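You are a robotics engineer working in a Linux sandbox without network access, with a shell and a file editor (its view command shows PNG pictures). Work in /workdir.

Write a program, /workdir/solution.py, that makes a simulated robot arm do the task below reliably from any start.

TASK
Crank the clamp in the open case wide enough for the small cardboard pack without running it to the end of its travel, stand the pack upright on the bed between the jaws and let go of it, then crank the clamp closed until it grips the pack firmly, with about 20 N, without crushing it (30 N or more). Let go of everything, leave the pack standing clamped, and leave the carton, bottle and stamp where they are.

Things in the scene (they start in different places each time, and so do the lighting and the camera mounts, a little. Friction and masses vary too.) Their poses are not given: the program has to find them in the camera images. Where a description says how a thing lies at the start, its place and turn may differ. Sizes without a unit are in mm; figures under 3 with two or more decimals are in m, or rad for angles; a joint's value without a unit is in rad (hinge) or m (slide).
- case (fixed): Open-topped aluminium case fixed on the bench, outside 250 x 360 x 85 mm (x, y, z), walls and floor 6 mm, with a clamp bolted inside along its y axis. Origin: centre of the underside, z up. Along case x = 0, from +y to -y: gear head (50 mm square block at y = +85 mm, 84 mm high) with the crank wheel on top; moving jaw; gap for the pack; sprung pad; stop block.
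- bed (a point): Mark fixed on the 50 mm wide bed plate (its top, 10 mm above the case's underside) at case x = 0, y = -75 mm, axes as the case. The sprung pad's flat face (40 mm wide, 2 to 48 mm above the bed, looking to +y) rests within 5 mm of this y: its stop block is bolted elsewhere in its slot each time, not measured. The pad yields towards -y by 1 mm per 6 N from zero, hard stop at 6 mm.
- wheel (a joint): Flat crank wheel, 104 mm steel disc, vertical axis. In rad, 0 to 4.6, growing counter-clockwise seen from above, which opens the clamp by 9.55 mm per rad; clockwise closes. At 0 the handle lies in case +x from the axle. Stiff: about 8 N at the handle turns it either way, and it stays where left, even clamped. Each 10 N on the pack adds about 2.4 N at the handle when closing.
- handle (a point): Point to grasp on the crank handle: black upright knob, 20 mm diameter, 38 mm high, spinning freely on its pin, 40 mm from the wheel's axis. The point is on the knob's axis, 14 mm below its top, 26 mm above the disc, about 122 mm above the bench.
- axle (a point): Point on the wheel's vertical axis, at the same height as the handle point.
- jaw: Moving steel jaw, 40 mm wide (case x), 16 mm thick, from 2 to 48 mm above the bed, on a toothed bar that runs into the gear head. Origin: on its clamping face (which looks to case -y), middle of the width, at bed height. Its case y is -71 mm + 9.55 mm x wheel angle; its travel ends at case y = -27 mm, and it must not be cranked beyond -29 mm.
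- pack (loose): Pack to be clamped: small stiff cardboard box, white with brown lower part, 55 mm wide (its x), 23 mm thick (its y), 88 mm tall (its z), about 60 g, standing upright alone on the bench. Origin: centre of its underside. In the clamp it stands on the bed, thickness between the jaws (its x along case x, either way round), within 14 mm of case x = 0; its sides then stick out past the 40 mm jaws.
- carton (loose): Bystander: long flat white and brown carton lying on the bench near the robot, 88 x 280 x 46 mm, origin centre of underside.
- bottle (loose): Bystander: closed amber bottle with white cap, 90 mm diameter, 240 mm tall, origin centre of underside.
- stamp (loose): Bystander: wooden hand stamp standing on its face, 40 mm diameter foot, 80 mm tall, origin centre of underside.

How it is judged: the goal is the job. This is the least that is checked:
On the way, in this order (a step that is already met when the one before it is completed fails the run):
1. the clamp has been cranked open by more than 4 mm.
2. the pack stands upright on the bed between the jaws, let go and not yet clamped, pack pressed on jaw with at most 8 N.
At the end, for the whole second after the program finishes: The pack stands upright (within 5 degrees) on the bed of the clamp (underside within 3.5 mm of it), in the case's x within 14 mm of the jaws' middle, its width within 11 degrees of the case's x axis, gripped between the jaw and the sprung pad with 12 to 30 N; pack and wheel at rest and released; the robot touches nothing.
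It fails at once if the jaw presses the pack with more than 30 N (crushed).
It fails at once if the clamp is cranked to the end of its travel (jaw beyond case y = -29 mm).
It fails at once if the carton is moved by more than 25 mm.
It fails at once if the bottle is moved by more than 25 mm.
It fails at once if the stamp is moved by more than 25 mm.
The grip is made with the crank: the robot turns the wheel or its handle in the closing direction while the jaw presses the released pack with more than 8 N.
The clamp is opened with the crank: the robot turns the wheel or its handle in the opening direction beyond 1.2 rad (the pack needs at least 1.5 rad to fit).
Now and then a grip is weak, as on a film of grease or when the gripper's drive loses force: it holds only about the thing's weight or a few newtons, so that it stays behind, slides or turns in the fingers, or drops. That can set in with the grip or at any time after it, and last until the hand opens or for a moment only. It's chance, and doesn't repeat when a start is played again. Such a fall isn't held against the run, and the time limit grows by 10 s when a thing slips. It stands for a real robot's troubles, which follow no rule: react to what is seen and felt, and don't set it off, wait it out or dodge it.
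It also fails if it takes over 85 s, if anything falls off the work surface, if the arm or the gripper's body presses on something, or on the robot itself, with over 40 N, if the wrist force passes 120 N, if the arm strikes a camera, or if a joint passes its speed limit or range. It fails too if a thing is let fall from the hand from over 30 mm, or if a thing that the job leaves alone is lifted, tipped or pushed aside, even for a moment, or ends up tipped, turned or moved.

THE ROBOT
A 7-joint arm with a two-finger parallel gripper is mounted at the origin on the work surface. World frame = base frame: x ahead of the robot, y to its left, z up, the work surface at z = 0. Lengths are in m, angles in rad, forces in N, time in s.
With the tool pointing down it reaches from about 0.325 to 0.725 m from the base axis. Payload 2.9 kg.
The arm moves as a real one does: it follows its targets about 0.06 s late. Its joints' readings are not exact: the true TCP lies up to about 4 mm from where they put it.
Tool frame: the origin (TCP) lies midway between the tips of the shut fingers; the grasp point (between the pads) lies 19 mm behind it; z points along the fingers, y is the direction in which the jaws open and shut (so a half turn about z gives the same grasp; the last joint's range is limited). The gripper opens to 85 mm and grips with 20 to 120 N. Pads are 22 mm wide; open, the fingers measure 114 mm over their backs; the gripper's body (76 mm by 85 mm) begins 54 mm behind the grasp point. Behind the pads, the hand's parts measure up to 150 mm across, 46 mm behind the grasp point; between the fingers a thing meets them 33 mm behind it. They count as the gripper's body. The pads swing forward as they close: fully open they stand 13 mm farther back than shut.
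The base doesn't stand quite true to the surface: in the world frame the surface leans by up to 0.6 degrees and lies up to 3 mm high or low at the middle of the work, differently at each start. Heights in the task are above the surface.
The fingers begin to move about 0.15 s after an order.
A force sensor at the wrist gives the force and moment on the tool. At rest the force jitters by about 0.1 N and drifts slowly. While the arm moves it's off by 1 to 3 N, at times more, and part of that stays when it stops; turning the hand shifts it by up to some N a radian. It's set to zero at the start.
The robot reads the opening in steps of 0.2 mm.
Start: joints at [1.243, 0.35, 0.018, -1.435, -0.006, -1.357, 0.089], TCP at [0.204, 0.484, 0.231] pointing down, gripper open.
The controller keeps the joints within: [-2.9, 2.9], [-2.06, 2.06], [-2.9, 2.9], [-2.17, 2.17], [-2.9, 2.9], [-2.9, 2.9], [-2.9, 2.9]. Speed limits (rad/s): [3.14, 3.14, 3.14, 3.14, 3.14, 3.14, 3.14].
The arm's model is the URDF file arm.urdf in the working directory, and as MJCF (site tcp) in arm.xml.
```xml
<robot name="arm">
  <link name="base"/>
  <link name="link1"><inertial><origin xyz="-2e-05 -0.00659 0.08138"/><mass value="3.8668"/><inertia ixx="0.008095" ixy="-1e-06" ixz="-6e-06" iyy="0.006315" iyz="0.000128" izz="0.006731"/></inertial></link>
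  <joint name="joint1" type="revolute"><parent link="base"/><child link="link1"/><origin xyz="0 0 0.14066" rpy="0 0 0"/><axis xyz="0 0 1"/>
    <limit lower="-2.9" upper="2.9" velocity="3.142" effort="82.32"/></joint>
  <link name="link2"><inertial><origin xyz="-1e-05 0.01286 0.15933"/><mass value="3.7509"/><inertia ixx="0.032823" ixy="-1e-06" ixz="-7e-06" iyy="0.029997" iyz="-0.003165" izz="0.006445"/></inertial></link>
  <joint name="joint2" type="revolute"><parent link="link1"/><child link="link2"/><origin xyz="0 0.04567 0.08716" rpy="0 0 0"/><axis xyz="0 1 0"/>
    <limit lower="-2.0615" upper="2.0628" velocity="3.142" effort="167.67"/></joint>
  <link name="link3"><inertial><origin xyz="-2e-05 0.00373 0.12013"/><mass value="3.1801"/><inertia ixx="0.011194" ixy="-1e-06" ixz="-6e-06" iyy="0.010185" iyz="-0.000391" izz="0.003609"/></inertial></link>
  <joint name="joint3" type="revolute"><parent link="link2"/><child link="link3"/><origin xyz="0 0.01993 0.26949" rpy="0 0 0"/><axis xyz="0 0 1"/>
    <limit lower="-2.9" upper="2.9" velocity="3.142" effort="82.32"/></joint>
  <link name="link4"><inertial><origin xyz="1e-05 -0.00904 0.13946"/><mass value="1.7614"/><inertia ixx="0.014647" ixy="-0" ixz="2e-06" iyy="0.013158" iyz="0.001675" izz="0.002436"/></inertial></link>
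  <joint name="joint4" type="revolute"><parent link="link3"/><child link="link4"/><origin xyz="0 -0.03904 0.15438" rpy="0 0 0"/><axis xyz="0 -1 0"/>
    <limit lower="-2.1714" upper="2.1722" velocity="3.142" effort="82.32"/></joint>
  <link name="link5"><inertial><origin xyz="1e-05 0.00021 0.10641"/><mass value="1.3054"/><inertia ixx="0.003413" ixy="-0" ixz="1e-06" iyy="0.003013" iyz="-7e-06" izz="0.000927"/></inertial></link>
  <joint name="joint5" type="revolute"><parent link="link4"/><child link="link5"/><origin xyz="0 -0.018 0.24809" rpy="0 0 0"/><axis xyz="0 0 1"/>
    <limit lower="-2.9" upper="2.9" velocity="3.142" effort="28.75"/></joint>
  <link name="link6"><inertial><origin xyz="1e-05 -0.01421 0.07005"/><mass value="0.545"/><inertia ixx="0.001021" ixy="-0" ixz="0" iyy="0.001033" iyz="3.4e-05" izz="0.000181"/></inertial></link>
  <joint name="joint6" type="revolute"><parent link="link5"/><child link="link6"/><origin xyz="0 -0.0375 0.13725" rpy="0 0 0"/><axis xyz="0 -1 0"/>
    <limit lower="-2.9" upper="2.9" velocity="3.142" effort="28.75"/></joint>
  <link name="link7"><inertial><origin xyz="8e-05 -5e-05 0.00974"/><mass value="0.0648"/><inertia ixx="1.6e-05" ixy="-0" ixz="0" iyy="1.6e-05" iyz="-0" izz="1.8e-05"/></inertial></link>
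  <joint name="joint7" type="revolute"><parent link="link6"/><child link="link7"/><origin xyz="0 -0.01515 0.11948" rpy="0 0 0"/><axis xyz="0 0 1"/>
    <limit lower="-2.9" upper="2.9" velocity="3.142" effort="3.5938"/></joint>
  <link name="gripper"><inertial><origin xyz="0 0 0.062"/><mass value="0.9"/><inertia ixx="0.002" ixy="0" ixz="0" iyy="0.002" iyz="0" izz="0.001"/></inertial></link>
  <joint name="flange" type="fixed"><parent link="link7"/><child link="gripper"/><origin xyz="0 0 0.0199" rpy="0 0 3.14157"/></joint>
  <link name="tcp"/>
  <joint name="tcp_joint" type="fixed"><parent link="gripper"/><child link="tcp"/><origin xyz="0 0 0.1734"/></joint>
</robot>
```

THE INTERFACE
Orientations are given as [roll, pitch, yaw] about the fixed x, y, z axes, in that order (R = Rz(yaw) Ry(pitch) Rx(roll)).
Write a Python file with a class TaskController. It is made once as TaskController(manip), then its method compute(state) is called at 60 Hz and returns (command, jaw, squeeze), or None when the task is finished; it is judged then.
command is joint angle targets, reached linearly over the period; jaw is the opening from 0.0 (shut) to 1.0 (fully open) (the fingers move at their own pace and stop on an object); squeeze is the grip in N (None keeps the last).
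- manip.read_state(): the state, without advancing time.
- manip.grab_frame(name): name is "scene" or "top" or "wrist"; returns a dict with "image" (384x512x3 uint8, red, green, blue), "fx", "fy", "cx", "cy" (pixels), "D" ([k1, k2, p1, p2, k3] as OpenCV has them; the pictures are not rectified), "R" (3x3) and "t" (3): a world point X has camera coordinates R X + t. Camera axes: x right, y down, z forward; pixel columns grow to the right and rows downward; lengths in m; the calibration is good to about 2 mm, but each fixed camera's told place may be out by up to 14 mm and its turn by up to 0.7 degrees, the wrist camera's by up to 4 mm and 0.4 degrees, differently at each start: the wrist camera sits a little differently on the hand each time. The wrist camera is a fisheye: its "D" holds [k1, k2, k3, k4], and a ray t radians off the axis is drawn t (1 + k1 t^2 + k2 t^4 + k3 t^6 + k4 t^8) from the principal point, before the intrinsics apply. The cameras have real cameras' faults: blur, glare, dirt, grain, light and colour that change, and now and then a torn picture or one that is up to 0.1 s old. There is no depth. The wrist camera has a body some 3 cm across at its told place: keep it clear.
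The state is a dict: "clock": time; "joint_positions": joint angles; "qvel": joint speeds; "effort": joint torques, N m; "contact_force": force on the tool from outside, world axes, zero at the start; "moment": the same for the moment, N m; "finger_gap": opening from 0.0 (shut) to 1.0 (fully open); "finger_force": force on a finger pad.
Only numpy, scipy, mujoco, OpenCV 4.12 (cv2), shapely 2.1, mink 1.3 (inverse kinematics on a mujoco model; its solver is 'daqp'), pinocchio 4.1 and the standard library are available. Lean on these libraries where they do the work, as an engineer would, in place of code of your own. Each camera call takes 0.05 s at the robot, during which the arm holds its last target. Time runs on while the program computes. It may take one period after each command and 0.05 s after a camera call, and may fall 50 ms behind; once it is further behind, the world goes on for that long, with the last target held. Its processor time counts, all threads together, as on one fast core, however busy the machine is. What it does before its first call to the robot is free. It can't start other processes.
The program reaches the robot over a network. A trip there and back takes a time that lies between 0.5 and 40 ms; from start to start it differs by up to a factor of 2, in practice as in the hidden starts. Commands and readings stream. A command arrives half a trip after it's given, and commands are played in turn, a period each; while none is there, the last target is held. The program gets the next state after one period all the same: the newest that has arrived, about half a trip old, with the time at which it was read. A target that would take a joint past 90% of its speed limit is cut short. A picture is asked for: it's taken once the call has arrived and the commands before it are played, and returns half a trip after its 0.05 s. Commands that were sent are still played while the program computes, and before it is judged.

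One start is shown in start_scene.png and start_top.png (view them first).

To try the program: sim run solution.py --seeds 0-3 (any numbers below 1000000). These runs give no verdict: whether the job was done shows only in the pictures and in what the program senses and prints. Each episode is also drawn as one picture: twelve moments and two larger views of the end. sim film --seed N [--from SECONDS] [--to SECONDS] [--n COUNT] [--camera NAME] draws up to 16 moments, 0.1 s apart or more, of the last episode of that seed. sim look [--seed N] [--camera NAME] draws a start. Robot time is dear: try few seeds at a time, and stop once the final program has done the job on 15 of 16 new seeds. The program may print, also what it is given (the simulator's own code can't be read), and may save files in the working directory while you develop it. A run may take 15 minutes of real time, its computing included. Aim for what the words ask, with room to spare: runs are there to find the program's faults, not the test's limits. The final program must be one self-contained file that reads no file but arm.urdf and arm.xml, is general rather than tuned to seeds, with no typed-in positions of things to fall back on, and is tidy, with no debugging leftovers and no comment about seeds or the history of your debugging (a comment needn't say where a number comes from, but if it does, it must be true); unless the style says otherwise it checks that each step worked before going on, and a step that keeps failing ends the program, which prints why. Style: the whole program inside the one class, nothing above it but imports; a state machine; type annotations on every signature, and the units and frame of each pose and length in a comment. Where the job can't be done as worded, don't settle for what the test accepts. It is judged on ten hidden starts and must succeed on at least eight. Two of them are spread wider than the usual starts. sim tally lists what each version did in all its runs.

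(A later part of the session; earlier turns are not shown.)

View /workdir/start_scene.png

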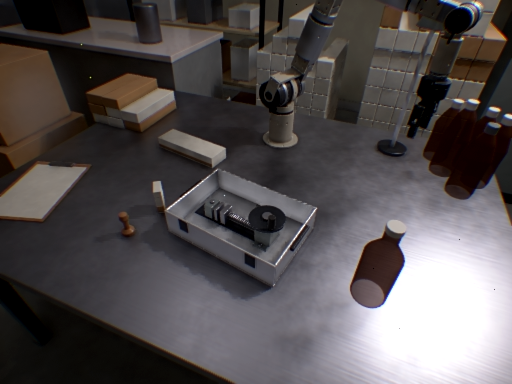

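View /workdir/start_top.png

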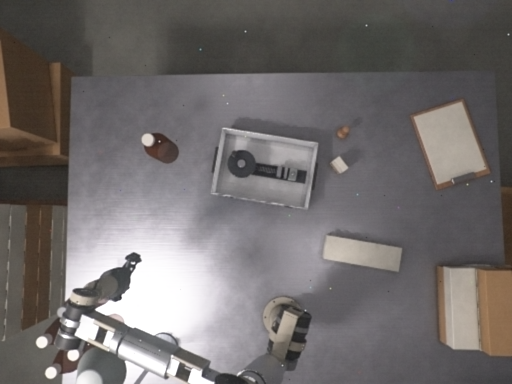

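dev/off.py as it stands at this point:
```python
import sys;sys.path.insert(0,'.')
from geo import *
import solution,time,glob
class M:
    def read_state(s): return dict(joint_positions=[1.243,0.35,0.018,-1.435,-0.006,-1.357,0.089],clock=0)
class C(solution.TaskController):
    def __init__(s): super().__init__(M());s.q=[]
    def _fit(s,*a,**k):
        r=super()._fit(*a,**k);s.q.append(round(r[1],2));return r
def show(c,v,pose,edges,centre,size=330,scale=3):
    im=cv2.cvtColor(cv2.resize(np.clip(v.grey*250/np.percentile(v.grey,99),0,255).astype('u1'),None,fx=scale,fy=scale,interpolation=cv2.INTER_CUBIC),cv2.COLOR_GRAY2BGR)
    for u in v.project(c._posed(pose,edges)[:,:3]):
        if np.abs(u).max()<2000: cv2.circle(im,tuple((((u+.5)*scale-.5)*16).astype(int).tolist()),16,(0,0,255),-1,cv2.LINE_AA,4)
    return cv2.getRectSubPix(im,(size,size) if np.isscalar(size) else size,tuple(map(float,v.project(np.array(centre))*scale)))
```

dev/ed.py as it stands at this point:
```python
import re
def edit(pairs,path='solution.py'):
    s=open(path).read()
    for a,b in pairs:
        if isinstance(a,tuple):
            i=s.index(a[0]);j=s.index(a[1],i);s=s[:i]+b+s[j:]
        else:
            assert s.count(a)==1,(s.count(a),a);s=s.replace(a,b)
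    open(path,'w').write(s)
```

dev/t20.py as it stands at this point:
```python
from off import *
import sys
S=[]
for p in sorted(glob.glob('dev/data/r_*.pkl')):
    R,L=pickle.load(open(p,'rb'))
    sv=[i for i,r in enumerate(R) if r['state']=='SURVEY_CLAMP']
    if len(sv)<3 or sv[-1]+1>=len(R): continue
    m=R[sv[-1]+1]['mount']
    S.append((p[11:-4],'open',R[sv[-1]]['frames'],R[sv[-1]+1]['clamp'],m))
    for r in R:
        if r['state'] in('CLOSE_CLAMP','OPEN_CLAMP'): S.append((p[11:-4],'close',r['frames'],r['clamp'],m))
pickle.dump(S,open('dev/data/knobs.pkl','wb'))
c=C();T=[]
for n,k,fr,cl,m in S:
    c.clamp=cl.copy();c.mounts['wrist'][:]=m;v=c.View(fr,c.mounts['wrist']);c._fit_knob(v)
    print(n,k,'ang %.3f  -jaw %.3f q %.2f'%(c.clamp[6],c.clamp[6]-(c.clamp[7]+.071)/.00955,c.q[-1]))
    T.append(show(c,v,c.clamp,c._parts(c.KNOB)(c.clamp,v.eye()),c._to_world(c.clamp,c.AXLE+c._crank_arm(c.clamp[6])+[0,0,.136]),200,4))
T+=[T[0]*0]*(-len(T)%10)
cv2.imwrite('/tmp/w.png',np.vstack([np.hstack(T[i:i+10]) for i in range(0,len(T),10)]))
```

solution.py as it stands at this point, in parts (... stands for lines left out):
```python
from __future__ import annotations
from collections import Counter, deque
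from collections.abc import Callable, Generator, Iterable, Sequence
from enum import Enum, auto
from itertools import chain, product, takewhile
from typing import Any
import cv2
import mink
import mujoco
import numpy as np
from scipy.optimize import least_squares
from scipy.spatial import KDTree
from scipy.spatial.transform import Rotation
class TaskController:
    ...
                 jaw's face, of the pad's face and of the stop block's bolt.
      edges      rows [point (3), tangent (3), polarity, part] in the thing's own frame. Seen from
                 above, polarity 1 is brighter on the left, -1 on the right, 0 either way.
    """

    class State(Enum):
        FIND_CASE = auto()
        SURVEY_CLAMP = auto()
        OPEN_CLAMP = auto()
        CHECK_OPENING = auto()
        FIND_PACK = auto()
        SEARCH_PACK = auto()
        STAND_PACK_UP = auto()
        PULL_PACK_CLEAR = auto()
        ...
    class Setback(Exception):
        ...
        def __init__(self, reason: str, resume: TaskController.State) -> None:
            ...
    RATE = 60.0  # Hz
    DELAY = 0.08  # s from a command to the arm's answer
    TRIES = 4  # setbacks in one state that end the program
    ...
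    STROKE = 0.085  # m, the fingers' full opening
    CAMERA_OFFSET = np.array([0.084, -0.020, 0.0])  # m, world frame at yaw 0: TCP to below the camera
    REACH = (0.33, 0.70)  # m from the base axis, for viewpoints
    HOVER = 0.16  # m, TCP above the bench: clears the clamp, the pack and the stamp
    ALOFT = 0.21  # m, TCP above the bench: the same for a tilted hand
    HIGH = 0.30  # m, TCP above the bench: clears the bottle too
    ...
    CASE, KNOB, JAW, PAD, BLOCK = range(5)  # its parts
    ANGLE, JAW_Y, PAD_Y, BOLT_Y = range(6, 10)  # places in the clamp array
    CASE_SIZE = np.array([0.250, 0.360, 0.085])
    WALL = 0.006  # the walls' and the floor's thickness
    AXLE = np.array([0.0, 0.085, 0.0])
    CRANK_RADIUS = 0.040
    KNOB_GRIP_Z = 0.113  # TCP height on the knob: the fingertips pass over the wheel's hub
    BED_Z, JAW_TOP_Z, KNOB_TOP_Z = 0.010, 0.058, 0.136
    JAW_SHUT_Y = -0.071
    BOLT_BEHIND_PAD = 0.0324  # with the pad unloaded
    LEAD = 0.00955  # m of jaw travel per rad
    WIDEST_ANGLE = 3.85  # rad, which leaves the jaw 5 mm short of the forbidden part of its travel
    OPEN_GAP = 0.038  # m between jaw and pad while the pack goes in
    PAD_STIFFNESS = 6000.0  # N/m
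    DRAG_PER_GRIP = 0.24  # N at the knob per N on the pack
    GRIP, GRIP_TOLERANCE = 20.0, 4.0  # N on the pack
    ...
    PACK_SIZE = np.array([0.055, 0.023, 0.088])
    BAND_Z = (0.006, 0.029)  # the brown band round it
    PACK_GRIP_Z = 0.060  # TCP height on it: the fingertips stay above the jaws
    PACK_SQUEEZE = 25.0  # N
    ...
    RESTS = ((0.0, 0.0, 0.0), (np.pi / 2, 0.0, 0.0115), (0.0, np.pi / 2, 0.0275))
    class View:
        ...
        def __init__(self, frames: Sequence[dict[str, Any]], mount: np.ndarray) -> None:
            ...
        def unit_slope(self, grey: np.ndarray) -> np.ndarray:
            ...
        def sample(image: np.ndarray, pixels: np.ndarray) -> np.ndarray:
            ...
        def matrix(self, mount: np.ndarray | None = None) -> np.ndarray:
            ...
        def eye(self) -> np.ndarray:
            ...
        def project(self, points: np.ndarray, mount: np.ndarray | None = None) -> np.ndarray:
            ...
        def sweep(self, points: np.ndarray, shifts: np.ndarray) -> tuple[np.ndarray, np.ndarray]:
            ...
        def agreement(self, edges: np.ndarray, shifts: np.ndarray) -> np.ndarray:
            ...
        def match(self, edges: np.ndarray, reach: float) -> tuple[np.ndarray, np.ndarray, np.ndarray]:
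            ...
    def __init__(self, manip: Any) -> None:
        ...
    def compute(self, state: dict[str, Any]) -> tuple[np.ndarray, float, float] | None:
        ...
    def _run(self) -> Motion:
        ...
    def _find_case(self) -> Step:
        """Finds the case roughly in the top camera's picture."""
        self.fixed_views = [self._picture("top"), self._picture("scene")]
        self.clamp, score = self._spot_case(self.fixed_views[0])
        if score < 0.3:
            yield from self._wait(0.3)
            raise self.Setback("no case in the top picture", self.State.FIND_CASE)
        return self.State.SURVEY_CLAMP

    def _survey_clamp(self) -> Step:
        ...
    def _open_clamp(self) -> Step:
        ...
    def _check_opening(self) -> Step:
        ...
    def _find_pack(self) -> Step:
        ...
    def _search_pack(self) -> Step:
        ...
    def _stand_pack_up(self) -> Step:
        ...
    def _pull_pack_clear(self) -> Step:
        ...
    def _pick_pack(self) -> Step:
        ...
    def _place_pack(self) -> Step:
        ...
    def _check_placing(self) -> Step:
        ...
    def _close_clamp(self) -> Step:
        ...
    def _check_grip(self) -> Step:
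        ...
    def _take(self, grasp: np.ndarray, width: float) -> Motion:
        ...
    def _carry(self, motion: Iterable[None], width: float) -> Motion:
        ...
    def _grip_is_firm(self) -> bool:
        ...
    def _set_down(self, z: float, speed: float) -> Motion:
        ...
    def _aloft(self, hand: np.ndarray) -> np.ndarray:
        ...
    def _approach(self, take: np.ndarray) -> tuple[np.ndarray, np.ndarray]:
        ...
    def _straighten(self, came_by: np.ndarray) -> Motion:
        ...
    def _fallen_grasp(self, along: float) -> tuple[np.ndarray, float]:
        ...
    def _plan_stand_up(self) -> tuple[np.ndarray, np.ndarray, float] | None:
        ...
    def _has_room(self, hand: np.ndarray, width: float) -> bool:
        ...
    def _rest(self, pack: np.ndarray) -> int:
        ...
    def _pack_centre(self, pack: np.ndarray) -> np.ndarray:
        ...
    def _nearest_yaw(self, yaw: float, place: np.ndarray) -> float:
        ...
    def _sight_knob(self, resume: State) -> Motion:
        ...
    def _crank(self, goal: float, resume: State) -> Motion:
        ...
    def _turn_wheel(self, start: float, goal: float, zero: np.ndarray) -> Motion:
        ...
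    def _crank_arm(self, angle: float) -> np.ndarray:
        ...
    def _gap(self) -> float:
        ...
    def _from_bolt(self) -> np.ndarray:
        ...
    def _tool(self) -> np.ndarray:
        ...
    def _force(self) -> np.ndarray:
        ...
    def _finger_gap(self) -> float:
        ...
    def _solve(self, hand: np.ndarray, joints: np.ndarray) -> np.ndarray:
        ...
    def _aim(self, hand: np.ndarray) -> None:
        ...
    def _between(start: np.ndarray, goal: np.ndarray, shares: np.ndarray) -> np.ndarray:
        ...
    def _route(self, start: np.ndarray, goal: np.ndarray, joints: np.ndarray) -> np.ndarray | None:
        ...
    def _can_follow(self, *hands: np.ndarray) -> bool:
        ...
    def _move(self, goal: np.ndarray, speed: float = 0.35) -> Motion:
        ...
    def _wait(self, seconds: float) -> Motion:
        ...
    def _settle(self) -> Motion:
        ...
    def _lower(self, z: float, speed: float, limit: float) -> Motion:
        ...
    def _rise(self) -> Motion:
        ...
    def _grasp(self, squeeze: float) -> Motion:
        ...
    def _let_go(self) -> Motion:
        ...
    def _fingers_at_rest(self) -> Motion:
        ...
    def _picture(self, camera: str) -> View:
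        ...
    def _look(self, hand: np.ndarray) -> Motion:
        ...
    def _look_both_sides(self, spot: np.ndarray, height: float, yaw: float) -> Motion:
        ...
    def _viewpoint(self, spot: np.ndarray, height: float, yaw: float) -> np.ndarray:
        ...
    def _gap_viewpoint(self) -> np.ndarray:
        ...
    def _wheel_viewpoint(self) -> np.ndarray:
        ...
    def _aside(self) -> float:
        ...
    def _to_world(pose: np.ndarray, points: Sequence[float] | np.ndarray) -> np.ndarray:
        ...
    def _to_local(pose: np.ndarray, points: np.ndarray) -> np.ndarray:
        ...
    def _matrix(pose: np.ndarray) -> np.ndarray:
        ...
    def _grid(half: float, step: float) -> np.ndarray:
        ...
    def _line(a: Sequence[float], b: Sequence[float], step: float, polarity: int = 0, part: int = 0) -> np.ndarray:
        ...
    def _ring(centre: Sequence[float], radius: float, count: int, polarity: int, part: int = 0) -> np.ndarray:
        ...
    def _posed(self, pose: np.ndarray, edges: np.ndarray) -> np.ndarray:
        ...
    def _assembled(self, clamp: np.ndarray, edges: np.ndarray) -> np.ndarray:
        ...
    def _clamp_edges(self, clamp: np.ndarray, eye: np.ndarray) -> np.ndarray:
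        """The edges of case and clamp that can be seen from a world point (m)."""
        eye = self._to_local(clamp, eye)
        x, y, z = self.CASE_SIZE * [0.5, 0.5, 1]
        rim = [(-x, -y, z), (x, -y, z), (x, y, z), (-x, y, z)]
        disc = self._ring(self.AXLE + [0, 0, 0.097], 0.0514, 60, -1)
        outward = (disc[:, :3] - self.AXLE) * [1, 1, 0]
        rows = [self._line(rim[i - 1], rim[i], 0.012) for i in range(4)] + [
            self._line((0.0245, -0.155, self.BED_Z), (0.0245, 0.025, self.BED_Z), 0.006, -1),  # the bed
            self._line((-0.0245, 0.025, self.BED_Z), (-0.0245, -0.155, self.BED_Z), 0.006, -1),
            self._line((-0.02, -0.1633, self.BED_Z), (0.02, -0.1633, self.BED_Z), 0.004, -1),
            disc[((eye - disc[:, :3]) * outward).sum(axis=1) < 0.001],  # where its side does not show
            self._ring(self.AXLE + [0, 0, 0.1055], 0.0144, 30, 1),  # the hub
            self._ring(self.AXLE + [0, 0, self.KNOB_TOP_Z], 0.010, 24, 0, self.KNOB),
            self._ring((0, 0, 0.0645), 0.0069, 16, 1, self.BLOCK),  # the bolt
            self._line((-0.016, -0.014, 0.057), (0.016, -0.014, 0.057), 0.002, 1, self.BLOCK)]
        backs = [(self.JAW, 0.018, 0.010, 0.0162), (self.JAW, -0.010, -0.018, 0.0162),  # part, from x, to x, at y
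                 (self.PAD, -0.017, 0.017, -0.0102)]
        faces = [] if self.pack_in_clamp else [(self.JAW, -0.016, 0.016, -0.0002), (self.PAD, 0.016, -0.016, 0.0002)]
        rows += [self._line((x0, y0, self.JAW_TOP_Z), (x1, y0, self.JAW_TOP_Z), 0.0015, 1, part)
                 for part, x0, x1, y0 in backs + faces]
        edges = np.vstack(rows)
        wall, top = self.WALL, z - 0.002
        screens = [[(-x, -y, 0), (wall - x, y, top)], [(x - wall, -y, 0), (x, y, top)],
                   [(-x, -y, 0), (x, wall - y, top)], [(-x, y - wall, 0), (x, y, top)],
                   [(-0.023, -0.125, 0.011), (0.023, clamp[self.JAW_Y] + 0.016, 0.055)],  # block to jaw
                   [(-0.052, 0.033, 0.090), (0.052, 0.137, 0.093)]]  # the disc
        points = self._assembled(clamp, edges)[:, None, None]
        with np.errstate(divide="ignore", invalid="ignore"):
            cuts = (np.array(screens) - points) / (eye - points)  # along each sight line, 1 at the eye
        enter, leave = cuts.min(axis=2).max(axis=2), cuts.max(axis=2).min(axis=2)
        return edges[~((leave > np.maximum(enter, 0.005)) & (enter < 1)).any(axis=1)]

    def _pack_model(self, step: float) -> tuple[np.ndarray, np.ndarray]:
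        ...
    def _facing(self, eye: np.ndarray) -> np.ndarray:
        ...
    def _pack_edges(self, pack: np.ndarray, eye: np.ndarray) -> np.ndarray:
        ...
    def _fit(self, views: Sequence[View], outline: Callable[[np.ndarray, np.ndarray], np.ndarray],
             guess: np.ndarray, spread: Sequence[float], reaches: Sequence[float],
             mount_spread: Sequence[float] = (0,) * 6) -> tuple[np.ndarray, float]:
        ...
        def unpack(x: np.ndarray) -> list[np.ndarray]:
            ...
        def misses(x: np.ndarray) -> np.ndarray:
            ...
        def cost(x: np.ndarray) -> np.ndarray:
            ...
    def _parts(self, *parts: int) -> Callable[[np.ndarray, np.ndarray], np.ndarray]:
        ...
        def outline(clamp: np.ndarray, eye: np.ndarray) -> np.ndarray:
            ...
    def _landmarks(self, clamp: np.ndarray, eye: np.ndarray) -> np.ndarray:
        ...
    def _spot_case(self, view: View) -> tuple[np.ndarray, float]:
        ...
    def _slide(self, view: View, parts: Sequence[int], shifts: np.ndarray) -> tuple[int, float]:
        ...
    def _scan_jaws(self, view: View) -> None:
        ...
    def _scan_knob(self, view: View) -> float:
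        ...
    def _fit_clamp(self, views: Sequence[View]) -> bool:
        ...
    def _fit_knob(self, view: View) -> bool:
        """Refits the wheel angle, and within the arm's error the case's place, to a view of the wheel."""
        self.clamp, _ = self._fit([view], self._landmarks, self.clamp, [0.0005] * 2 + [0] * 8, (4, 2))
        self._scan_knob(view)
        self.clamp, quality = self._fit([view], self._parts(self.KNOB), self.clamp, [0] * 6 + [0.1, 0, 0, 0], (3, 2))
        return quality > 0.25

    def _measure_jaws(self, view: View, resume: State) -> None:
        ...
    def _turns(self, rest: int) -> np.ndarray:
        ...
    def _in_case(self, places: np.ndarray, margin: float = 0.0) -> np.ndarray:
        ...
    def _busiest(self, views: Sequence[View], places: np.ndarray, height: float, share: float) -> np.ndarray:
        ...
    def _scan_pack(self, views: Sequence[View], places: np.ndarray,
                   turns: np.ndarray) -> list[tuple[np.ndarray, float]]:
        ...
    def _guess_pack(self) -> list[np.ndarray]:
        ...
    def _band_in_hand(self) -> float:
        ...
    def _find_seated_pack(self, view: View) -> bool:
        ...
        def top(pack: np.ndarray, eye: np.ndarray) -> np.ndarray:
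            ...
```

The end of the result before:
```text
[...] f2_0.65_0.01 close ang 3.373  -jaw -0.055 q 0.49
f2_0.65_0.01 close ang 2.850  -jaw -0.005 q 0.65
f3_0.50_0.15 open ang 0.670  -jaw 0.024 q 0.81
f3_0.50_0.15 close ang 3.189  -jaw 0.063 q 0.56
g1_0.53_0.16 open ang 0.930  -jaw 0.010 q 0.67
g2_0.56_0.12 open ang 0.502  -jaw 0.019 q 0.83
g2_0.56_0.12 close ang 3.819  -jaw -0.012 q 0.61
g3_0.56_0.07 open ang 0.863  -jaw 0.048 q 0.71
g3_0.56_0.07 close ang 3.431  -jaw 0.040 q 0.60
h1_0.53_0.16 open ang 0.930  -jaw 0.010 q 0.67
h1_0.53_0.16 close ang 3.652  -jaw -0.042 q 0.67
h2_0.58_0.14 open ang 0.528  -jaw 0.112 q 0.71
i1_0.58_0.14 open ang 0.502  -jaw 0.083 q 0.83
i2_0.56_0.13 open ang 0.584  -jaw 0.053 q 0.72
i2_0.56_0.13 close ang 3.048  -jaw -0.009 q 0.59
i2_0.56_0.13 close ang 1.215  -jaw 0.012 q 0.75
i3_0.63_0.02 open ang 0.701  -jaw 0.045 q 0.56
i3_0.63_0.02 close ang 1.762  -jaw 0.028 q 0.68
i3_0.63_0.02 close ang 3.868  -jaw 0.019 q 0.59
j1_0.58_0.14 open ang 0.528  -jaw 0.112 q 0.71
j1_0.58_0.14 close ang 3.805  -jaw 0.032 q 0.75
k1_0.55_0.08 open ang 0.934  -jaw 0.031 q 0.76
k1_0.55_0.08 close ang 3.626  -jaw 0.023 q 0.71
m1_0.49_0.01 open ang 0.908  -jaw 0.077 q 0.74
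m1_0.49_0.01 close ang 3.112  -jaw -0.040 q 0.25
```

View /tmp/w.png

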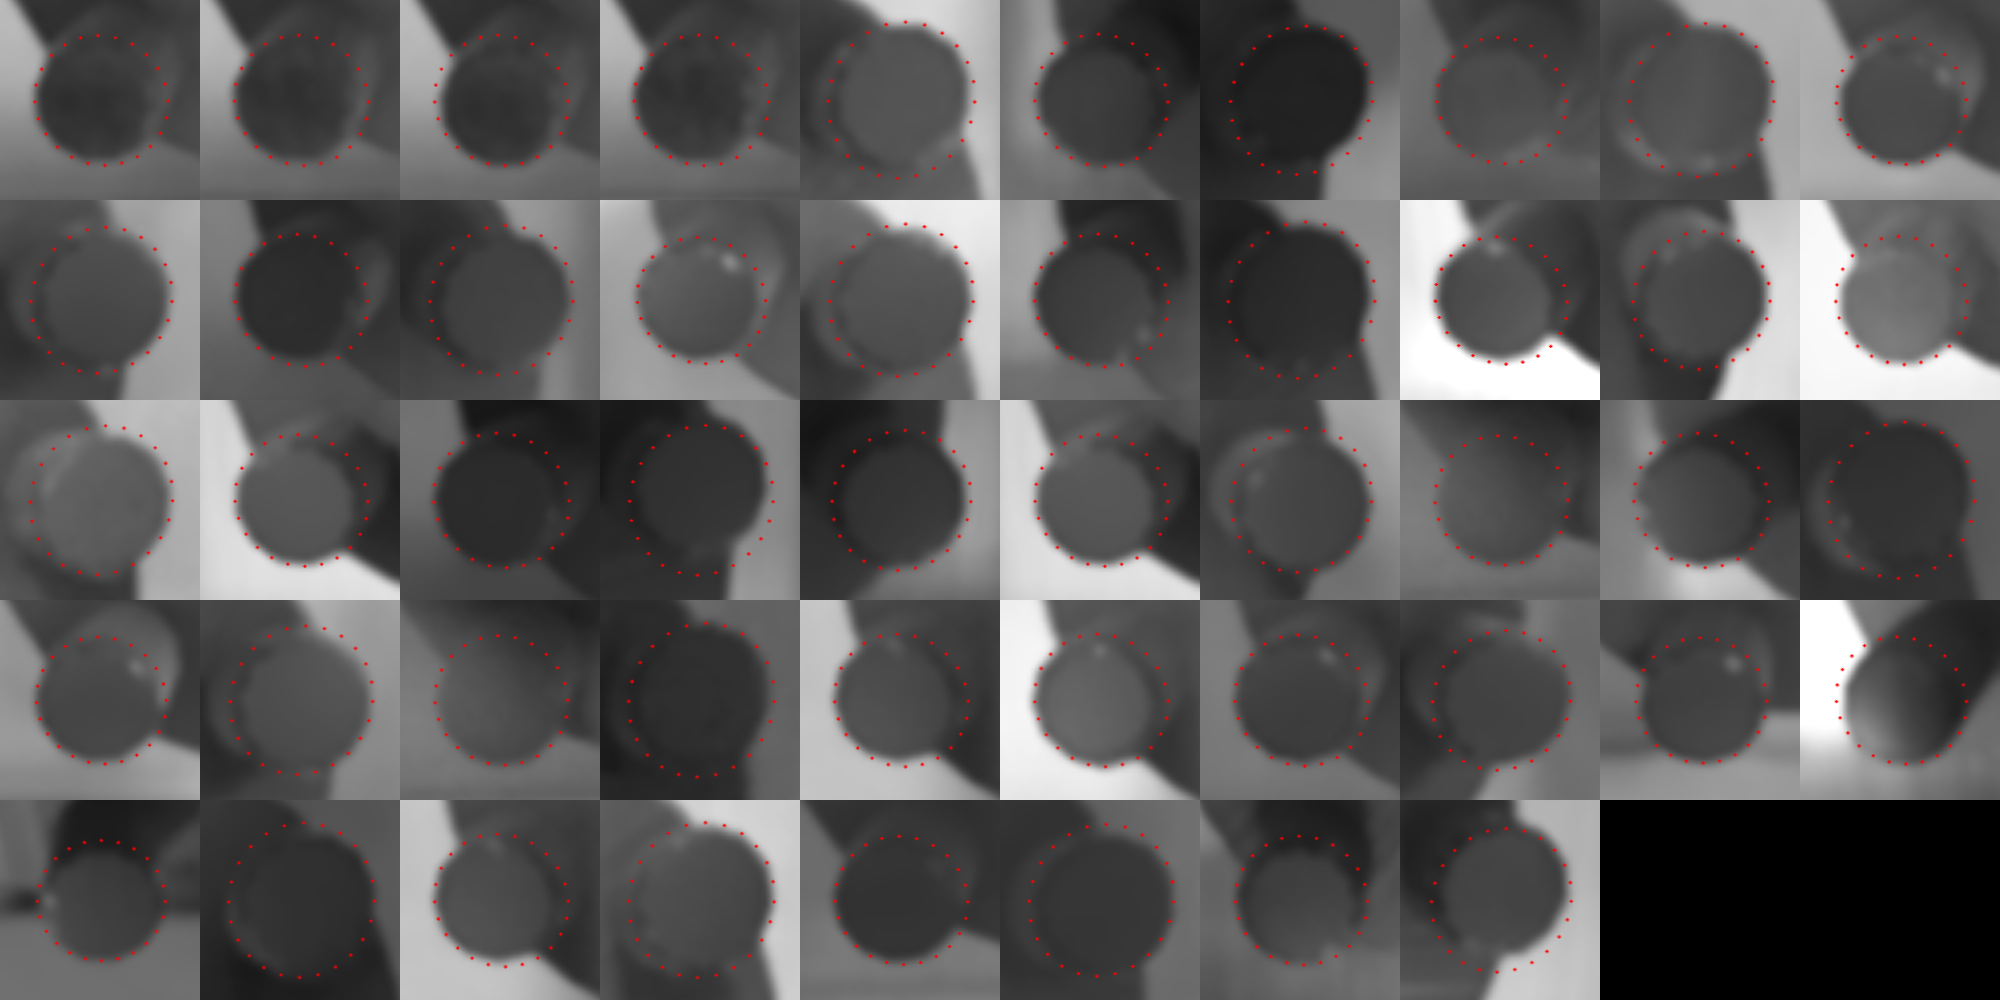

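```bash
cd /workdir && export OMP_NUM_THREADS=1 && cat > dev/t21.py <<'EOF'
from off import *
S=pickle.load(open('dev/data/knobs.pkl','rb'))
class K(C):
    r=.01;z=.136
    def _ring(s,centre,radius,count,pol,part=0):
        if part==1: centre=s.AXLE+[0,0,s.z];radius=s.r
        return C._ring(centre,radius,count,pol,part)
c=K();V=[c.View(fr,m.copy()) for n,k,fr,cl,m in S]
for z in(.134,.136,.137,.138):
  for r in(.0084,.0088,.0092,.0096,.01):
    c.r,c.z=r,z;o=[]
    for v,(n,k,fr,cl,m) in zip(V,S):
        c.clamp=cl.copy();c._fit_knob(v);o.append((c.clamp[6]-(c.clamp[7]+.071)/.00955,c.q[-1],c.clamp[6]))
    o=np.array(o);lo=o[:,2]<1;hi=o[:,2]>2.8
    print(z,r,'q mean %.2f min %.2f | lo %.3f sd %.3f | hi %.3f sd %.3f | m1 %.3f %.2f'%(o[:,1].mean(),o[:,1].min(),o[lo,0].mean(),o[lo,0].std(),o[hi,0].mean(),o[hi,0].std(),o[-1,0],o[-1,1]))
EOF
python3 dev/t21.py
```

```text
0.134 0.0084 q mean 0.50 min 0.33 | lo 0.029 sd 0.043 | hi -0.020 sd 0.035 | m1 -0.025 0.56
0.134 0.0088 q mean 0.54 min 0.29 | lo 0.040 sd 0.052 | hi -0.017 sd 0.041 | m1 0.024 0.41
0.134 0.0092 q mean 0.55 min 0.32 | lo 0.043 sd 0.041 | hi -0.009 sd 0.036 | m1 -0.040 0.54
0.134 0.0096 q mean 0.67 min 0.38 | lo 0.042 sd 0.032 | hi -0.006 sd 0.032 | m1 -0.004 0.65
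0.134 0.01 q mean 0.71 min 0.47 | lo 0.045 sd 0.029 | hi 0.002 sd 0.033 | m1 -0.012 0.62
0.136 0.0084 q mean 0.52 min 0.23 | lo 0.027 sd 0.046 | hi -0.015 sd 0.031 | m1 -0.015 0.65
0.136 0.0088 q mean 0.56 min 0.29 | lo 0.044 sd 0.039 | hi -0.009 sd 0.040 | m1 0.017 0.56
0.136 0.0092 q mean 0.70 min 0.32 | lo 0.040 sd 0.036 | hi -0.004 sd 0.035 | m1 -0.009 0.55
0.136 0.0096 q mean 0.78 min 0.37 | lo 0.039 sd 0.030 | hi -0.003 sd 0.029 | m1 -0.030 0.37
0.136 0.01 q mean 0.68 min 0.25 | lo 0.042 sd 0.031 | hi -0.000 sd 0.036 | m1 -0.040 0.25
0.137 0.0084 q mean 0.53 min 0.17 | lo 0.040 sd 0.038 | hi -0.012 sd 0.030 | m1 -0.007 0.70
0.137 0.0088 q mean 0.61 min 0.41 | lo 0.034 sd 0.034 | hi -0.007 sd 0.038 | m1 0.013 0.73
0.137 0.0092 q mean 0.73 min 0.45 | lo 0.041 sd 0.032 | hi -0.001 sd 0.033 | m1 -0.026 0.65
0.137 0.0096 q mean 0.76 min 0.42 | lo 0.040 sd 0.030 | hi -0.003 sd 0.029 | m1 -0.038 0.49
0.137 0.01 q mean 0.60 min 0.40 | lo 0.036 sd 0.028 | hi 0.007 sd 0.033 | m1 -0.018 0.40
0.138 0.0084 q mean 0.60 min 0.34 | lo 0.035 sd 0.030 | hi -0.007 sd 0.032 | m1 0.021 0.69
0.138 0.0088 q mean 0.68 min 0.48 | lo 0.036 sd 0.031 | hi -0.003 sd 0.036 | m1 0.006 0.86
0.138 0.0092 q mean 0.74 min 0.53 | lo 0.039 sd 0.030 | hi 0.002 sd 0.031 | m1 -0.015 0.60
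0.138 0.0096 q mean 0.71 min 0.34 | lo 0.039 sd 0.032 | hi 0.000 sd 0.030 | m1 -0.003 0.34
0.138 0.01 q mean 0.53 min 0.28 | lo 0.034 sd 0.030 | hi 0.008 sd 0.037 | m1 -0.021 0.28
```

```bash
cd /workdir && export OMP_NUM_THREADS=1 && cat > dev/t22.py <<'EOF'
from off import *
S=pickle.load(open('dev/data/knobs.pkl','rb'))
class K(C):
    def _clamp_edges(s,clamp,eye):
        E=super()._clamp_edges(clamp,eye);E=E[E[:,7]!=1];e=s._to_local(clamp,eye)-s.AXLE-s._crank_arm(clamp[6])
        a=s._ring(s.AXLE+[0,0,s.za],s.ra,s.n,s.pol,1);b=s._ring(s.AXLE+[0,0,.136],s.rb,s.n,0,1)
        near=((a[:,:2]-s.AXLE[:2])@e[:2])/s.ra/np.linalg.norm(e[:2])
        return np.vstack([E,a[near<s.ca],b[near>s.cb]])
c=K();V=[c.View(fr,m.copy()) for n,k,fr,cl,m in S];c.n=32
for pol in(0,-1):
 for ra,za in((.0097,.135),(.01,.1345)):
  for rb in(.0084,.0088):
   for ca,cb in((0.3,0.3),(0.3,-0.3),(0,2),(2,0)):
    if pol and ca>1: continue
    c.ra,c.za,c.rb,c.ca,c.cb,c.pol=ra,za,rb,ca,cb,pol;o=[]
    for v,(n,k,fr,cl,m) in zip(V,S):
        c.clamp=cl.copy();c._fit_knob(v);o.append((c.clamp[6]-(c.clamp[7]+.071)/.00955,c.q[-1],c.clamp[6]))
    o=np.array(o);lo=o[:,2]<1;hi=o[:,2]>2.8
    print(pol,ra,za,rb,ca,cb,'q mean %.2f min %.2f | lo %.3f sd %.3f | hi %.3f sd %.3f | m1 %.3f %.2f'%(o[:,1].mean(),o[:,1].min(),o[lo,0].mean(),o[lo,0].std(),o[hi,0].mean(),o[hi,0].std(),o[-1,0],o[-1,1]))
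EOF
python3 dev/t22.py
```

```text
0 0.0097 0.135 0.0084 0.3 0.3 q mean 0.75 min 0.54 | lo 0.043 sd 0.027 | hi 0.000 sd 0.032 | m1 -0.004 0.94
0 0.0097 0.135 0.0084 0.3 -0.3 q mean 0.68 min 0.48 | lo 0.039 sd 0.031 | hi 0.001 sd 0.032 | m1 -0.002 0.74
0 0.0097 0.135 0.0084 0 2 q mean 0.91 min 0.60 | lo 0.039 sd 0.030 | hi 0.000 sd 0.026 | m1 -0.002 0.97
0 0.0097 0.135 0.0084 2 0 q mean 0.67 min 0.47 | lo 0.039 sd 0.029 | hi -0.001 sd 0.028 | m1 -0.007 0.69
0 0.0097 0.135 0.0088 0.3 0.3 q mean 0.71 min 0.49 | lo 0.037 sd 0.026 | hi -0.005 sd 0.032 | m1 -0.005 0.85
0 0.0097 0.135 0.0088 0.3 -0.3 q mean 0.68 min 0.45 | lo 0.037 sd 0.030 | hi -0.005 sd 0.036 | m1 -0.006 0.75
0 0.0097 0.135 0.0088 0 2 q mean 0.91 min 0.60 | lo 0.039 sd 0.030 | hi 0.000 sd 0.026 | m1 -0.002 0.97
0 0.0097 0.135 0.0088 2 0 q mean 0.64 min 0.36 | lo 0.041 sd 0.034 | hi -0.006 sd 0.034 | m1 -0.020 0.51
0 0.01 0.1345 0.0084 0.3 0.3 q mean 0.75 min 0.48 | lo 0.042 sd 0.030 | hi 0.000 sd 0.032 | m1 -0.011 0.90
0 0.01 0.1345 0.0084 0.3 -0.3 q mean 0.66 min 0.50 | lo 0.039 sd 0.031 | hi 0.001 sd 0.031 | m1 -0.005 0.78
0 0.01 0.1345 0.0084 0 2 q mean 0.89 min 0.49 | lo 0.039 sd 0.031 | hi 0.003 sd 0.027 | m1 0.007 0.72
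0 0.01 0.1345 0.0084 2 0 q mean 0.65 min 0.50 | lo 0.040 sd 0.030 | hi -0.005 sd 0.031 | m1 -0.012 0.66
0 0.01 0.1345 0.0088 0.3 0.3 q mean 0.68 min 0.48 | lo 0.036 sd 0.028 | hi -0.005 sd 0.034 | m1 -0.018 0.60
0 0.01 0.1345 0.0088 0.3 -0.3 q mean 0.66 min 0.50 | lo 0.038 sd 0.031 | hi -0.007 sd 0.037 | m1 -0.019 0.53
0 0.01 0.1345 0.0088 0 2 q mean 0.89 min 0.49 | lo 0.039 sd 0.031 | hi 0.003 sd 0.027 | m1 0.007 0.72
0 0.01 0.1345 0.0088 2 0 q mean 0.63 min 0.39 | lo 0.038 sd 0.033 | hi -0.007 sd 0.036 | m1 -0.047 0.39
-1 0.0097 0.135 0.0084 0.3 0.3 q mean 0.72 min 0.34 | lo 0.040 sd 0.029 | hi -0.006 sd 0.032 | m1 -0.006 0.90
-1 0.0097 0.135 0.0084 0.3 -0.3 q mean 0.65 min 0.46 | lo 0.038 sd 0.032 | hi -0.003 sd 0.028 | m1 -0.004 0.75
-1 0.0097 0.135 0.0084 0 2 q mean 0.88 min 0.25 | lo 0.040 sd 0.030 | hi -0.003 sd 0.022 | m1 -0.004 0.93
-1 0.0097 0.135 0.0088 0.3 0.3 q mean 0.67 min 0.36 | lo 0.037 sd 0.027 | hi -0.001 sd 0.023 | m1 -0.011 0.84
-1 0.0097 0.135 0.0088 0.3 -0.3 q mean 0.66 min 0.48 | lo 0.040 sd 0.031 | hi -0.003 sd 0.033 | m1 -0.013 0.71
-1 0.0097 0.135 0.0088 0 2 q mean 0.88 min 0.25 | lo 0.040 sd 0.030 | hi -0.003 sd 0.022 | m1 -0.004 0.93
-1 0.01 0.1345 0.0084 0.3 0.3 q mean 0.69 min 0.31 | lo 0.039 sd 0.031 | hi -0.007 sd 0.031 | m1 -0.012 0.85
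-1 0.01 0.1345 0.0084 0.3 -0.3 q mean 0.64 min 0.33 | lo 0.035 sd 0.033 | hi -0.003 sd 0.028 | m1 -0.009 0.72
-1 0.01 0.1345 0.0084 0 2 q mean 0.85 min 0.19 | lo 0.039 sd 0.031 | hi 0.001 sd 0.023 | m1 0.007 0.75
-1 0.01 0.1345 0.0088 0.3 0.3 q mean 0.64 min 0.39 | lo 0.037 sd 0.027 | hi -0.008 sd 0.029 | m1 -0.018 0.69
-1 0.01 0.1345 0.0088 0.3 -0.3 q mean 0.63 min 0.40 | lo 0.037 sd 0.032 | hi -0.008 sd 0.031 | m1 -0.020 0.53
-1 0.01 0.1345 0.0088 0 2 q mean 0.85 min 0.19 | lo 0.039 sd 0.031 | hi 0.001 sd 0.023 | m1 0.007 0.75
```

```bash
cd /workdir && export OMP_NUM_THREADS=1 && python3 - <<'EOF'
import sys
sys.path.insert(0,'dev')
from ed import edit
edit([
('''        outward = (disc[:, :3] - self.AXLE) * [1, 1, 0]
''','''        knob = self._ring(self.AXLE + [0, 0, self.KNOB_TOP_Z - 0.001], 0.0097, 32, 0, self.KNOB)  # on its chamfer
        from_knob = eye - self._crank_arm(clamp[self.ANGLE])
'''),
('''            disc[((eye - disc[:, :3]) * outward).sum(axis=1) < 0.001],  # where its side does not show
''','''            disc[np.cross(eye - disc[:, :3], disc[:, 3:6])[:, 2] < 0.02],  # where its side does not show
            knob[np.cross(from_knob - knob[:, :3], knob[:, 3:6])[:, 2] < -0.01],  # its far half
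'''),
('''            self._ring(self.AXLE + [0, 0, self.KNOB_TOP_Z], 0.010, 24, 0, self.KNOB),
''',''),
('return quality > 0.25','return quality > 0.35'),
])
EOF
python3 dev/t20.py | awk '{print $NF, $(NF-2), $1,$2}' | sort -n | head -8; awk 'length>120{print NR": "length}' solution.py
cat > dev/t23.py <<'EOF'
from off import *
for p in sorted(glob.glob('dev/data/r_*.pkl')):
    R,L=pickle.load(open(p,'rb'));sv=[i for i,r in enumerate(R) if r['state']=='SURVEY_CLAMP'][-3:]
    if len(sv)<3 or sv[-1]+1>=len(R): continue
    c=C();V=[c.View(R[i]['frames'],c.mounts['wrist']) for i in sv];c.clamp=c._spot_case(V[0])[0];ok=c._fit_clamp(V);k=c._fit_knob(V[2]);ref=R[sv[-1]+1]['clamp']
    print(p[11:],ok,k,c.q,(1e3*(c.clamp-ref)[[0,1,2,7,8]]).round(1),round(c.clamp[6]-ref[6],3))
EOF
python3 dev/t23.py
```

View /tmp/w.png

```text
0.60 -0.002 c_0.44_-0.01 open
0.60 0.097 i1_0.58_0.14 open
0.75 -0.019 b_0.59_0.10 close
0.75 0.021 d_0.50_0.13 open
0.75 0.057 d_0.60_0.17 close
0.77 -0.006 i3_0.63_0.02 close
0.81 0.035 f3_0.50_0.15 close
0.86 -0.005 i2_0.56_0.13 close
a_0.59_0.10.pkl True True [0.88, 0.89, 0.87, 0.96] [ 0.  -0.1  0.1  0.  -0. ] -0.01
b_0.59_0.10.pkl True True [0.88, 0.89, 0.87, 0.93] [-0. -0.  0. -0. -0.] 0.011
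c_0.42_0.09.pkl True True [0.84, 0.87, 0.79, 0.99] [-0. -0.  0.  0.  0.] 0.01
c_0.44_-0.01.pkl True True [0.8, 0.81, 0.82, 0.54] [ 0. -0.  0.  0.  0.] -0.047
c_0.51_0.09.pkl True True [0.87, 0.89, 0.9, 1.0] [-0.1 -0.1  0.  -0.   0. ] 0.017
c_0.66_0.13.pkl True True [0.8, 0.8, 0.74, 0.93] [-0.  -0.1  0.1 -0.1 -0. ] -0.014
d_0.44_0.12.pkl True True [0.89, 0.87, 0.9, 0.93] [-0.1 -0.1  0.   0.   0. ] -0.007
d_0.50_0.13.pkl True True [0.83, 0.85, 0.77, 0.87] [-0.1 -0.   0.1 -0.1 -0. ] 0.002
d_0.60_0.17.pkl True True [0.92, 0.9, 0.9, 1.0] [-0.  -0.1  0.   0.   0. ] -0.011
d_0.63_0.17.pkl True True [0.92, 0.89, 0.9, 0.99] [-0.1 -0.1  0.1 -0.  -0. ] 0.01
f1_0.50_0.15.pkl True True [0.91, 0.89, 0.9, 1.0] [-0.2 -0.1  0.1 -0.1 -0.1] 0.004
f2_0.65_0.01.pkl True True [0.89, 0.87, 0.89, 0.96] [-0.1 -0.   0.1 -0.   0. ] 0.008
f3_0.50_0.15.pkl True True [0.91, 0.89, 0.9, 1.0] [-0.2 -0.1  0.1 -0.1 -0.1] 0.004
g1_0.53_0.16.pkl True True [0.9, 0.87, 0.88, 0.99] [-0.1 -0.1  0.1 -0.1 -0.1] 0.004
g2_0.56_0.12.pkl True True [0.9, 0.91, 0.95, 0.93] [-0. -0.  0.  0.  0.] 0.007
g3_0.56_0.07.pkl True True [0.93, 0.9, 0.9, 1.0] [-0.1 -0.1  0.1 -0.1 -0.1] -0.009
h1_0.53_0.16.pkl True True [0.9, 0.87, 0.88, 0.99] [-0.1 -0.1  0.1 -0.1 -0.1] 0.004
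h2_0.58_0.14.pkl True True [0.93, 0.9, 0.91, 1.0] [-0.1 -0.1  0.   0.  -0. ] -0.009
i1_0.58_0.14.pkl True True [0.93, 0.91, 0.87, 0.6] [0.1 0.  0.  0.1 0.1] 0.013
i2_0.56_0.13.pkl True True [0.92, 0.9, 0.92, 0.99] [-0.1 -0.2  0.1 -0.1 -0.1] 0.012
i3_0.63_0.02.pkl True True [0.82, 0.85, 0.79, 0.81] [ 0. -0.  0.  0.  0.] 0.024
j1_0.58_0.14.pkl True True [0.93, 0.9, 0.91, 1.0] [-0.1 -0.1  0.   0.  -0. ] -0.009
k1_0.55_0.08.pkl True True [0.89, 0.88, 0.91, 1.0] [-0.1 -0.1  0.1 -0.1 -0. ] -0.008
m1_0.49_0.01.pkl True True [0.84, 0.85, 0.87, 0.86] [-0.  -0.2  0.1 -0.   0. ] 0.005
```

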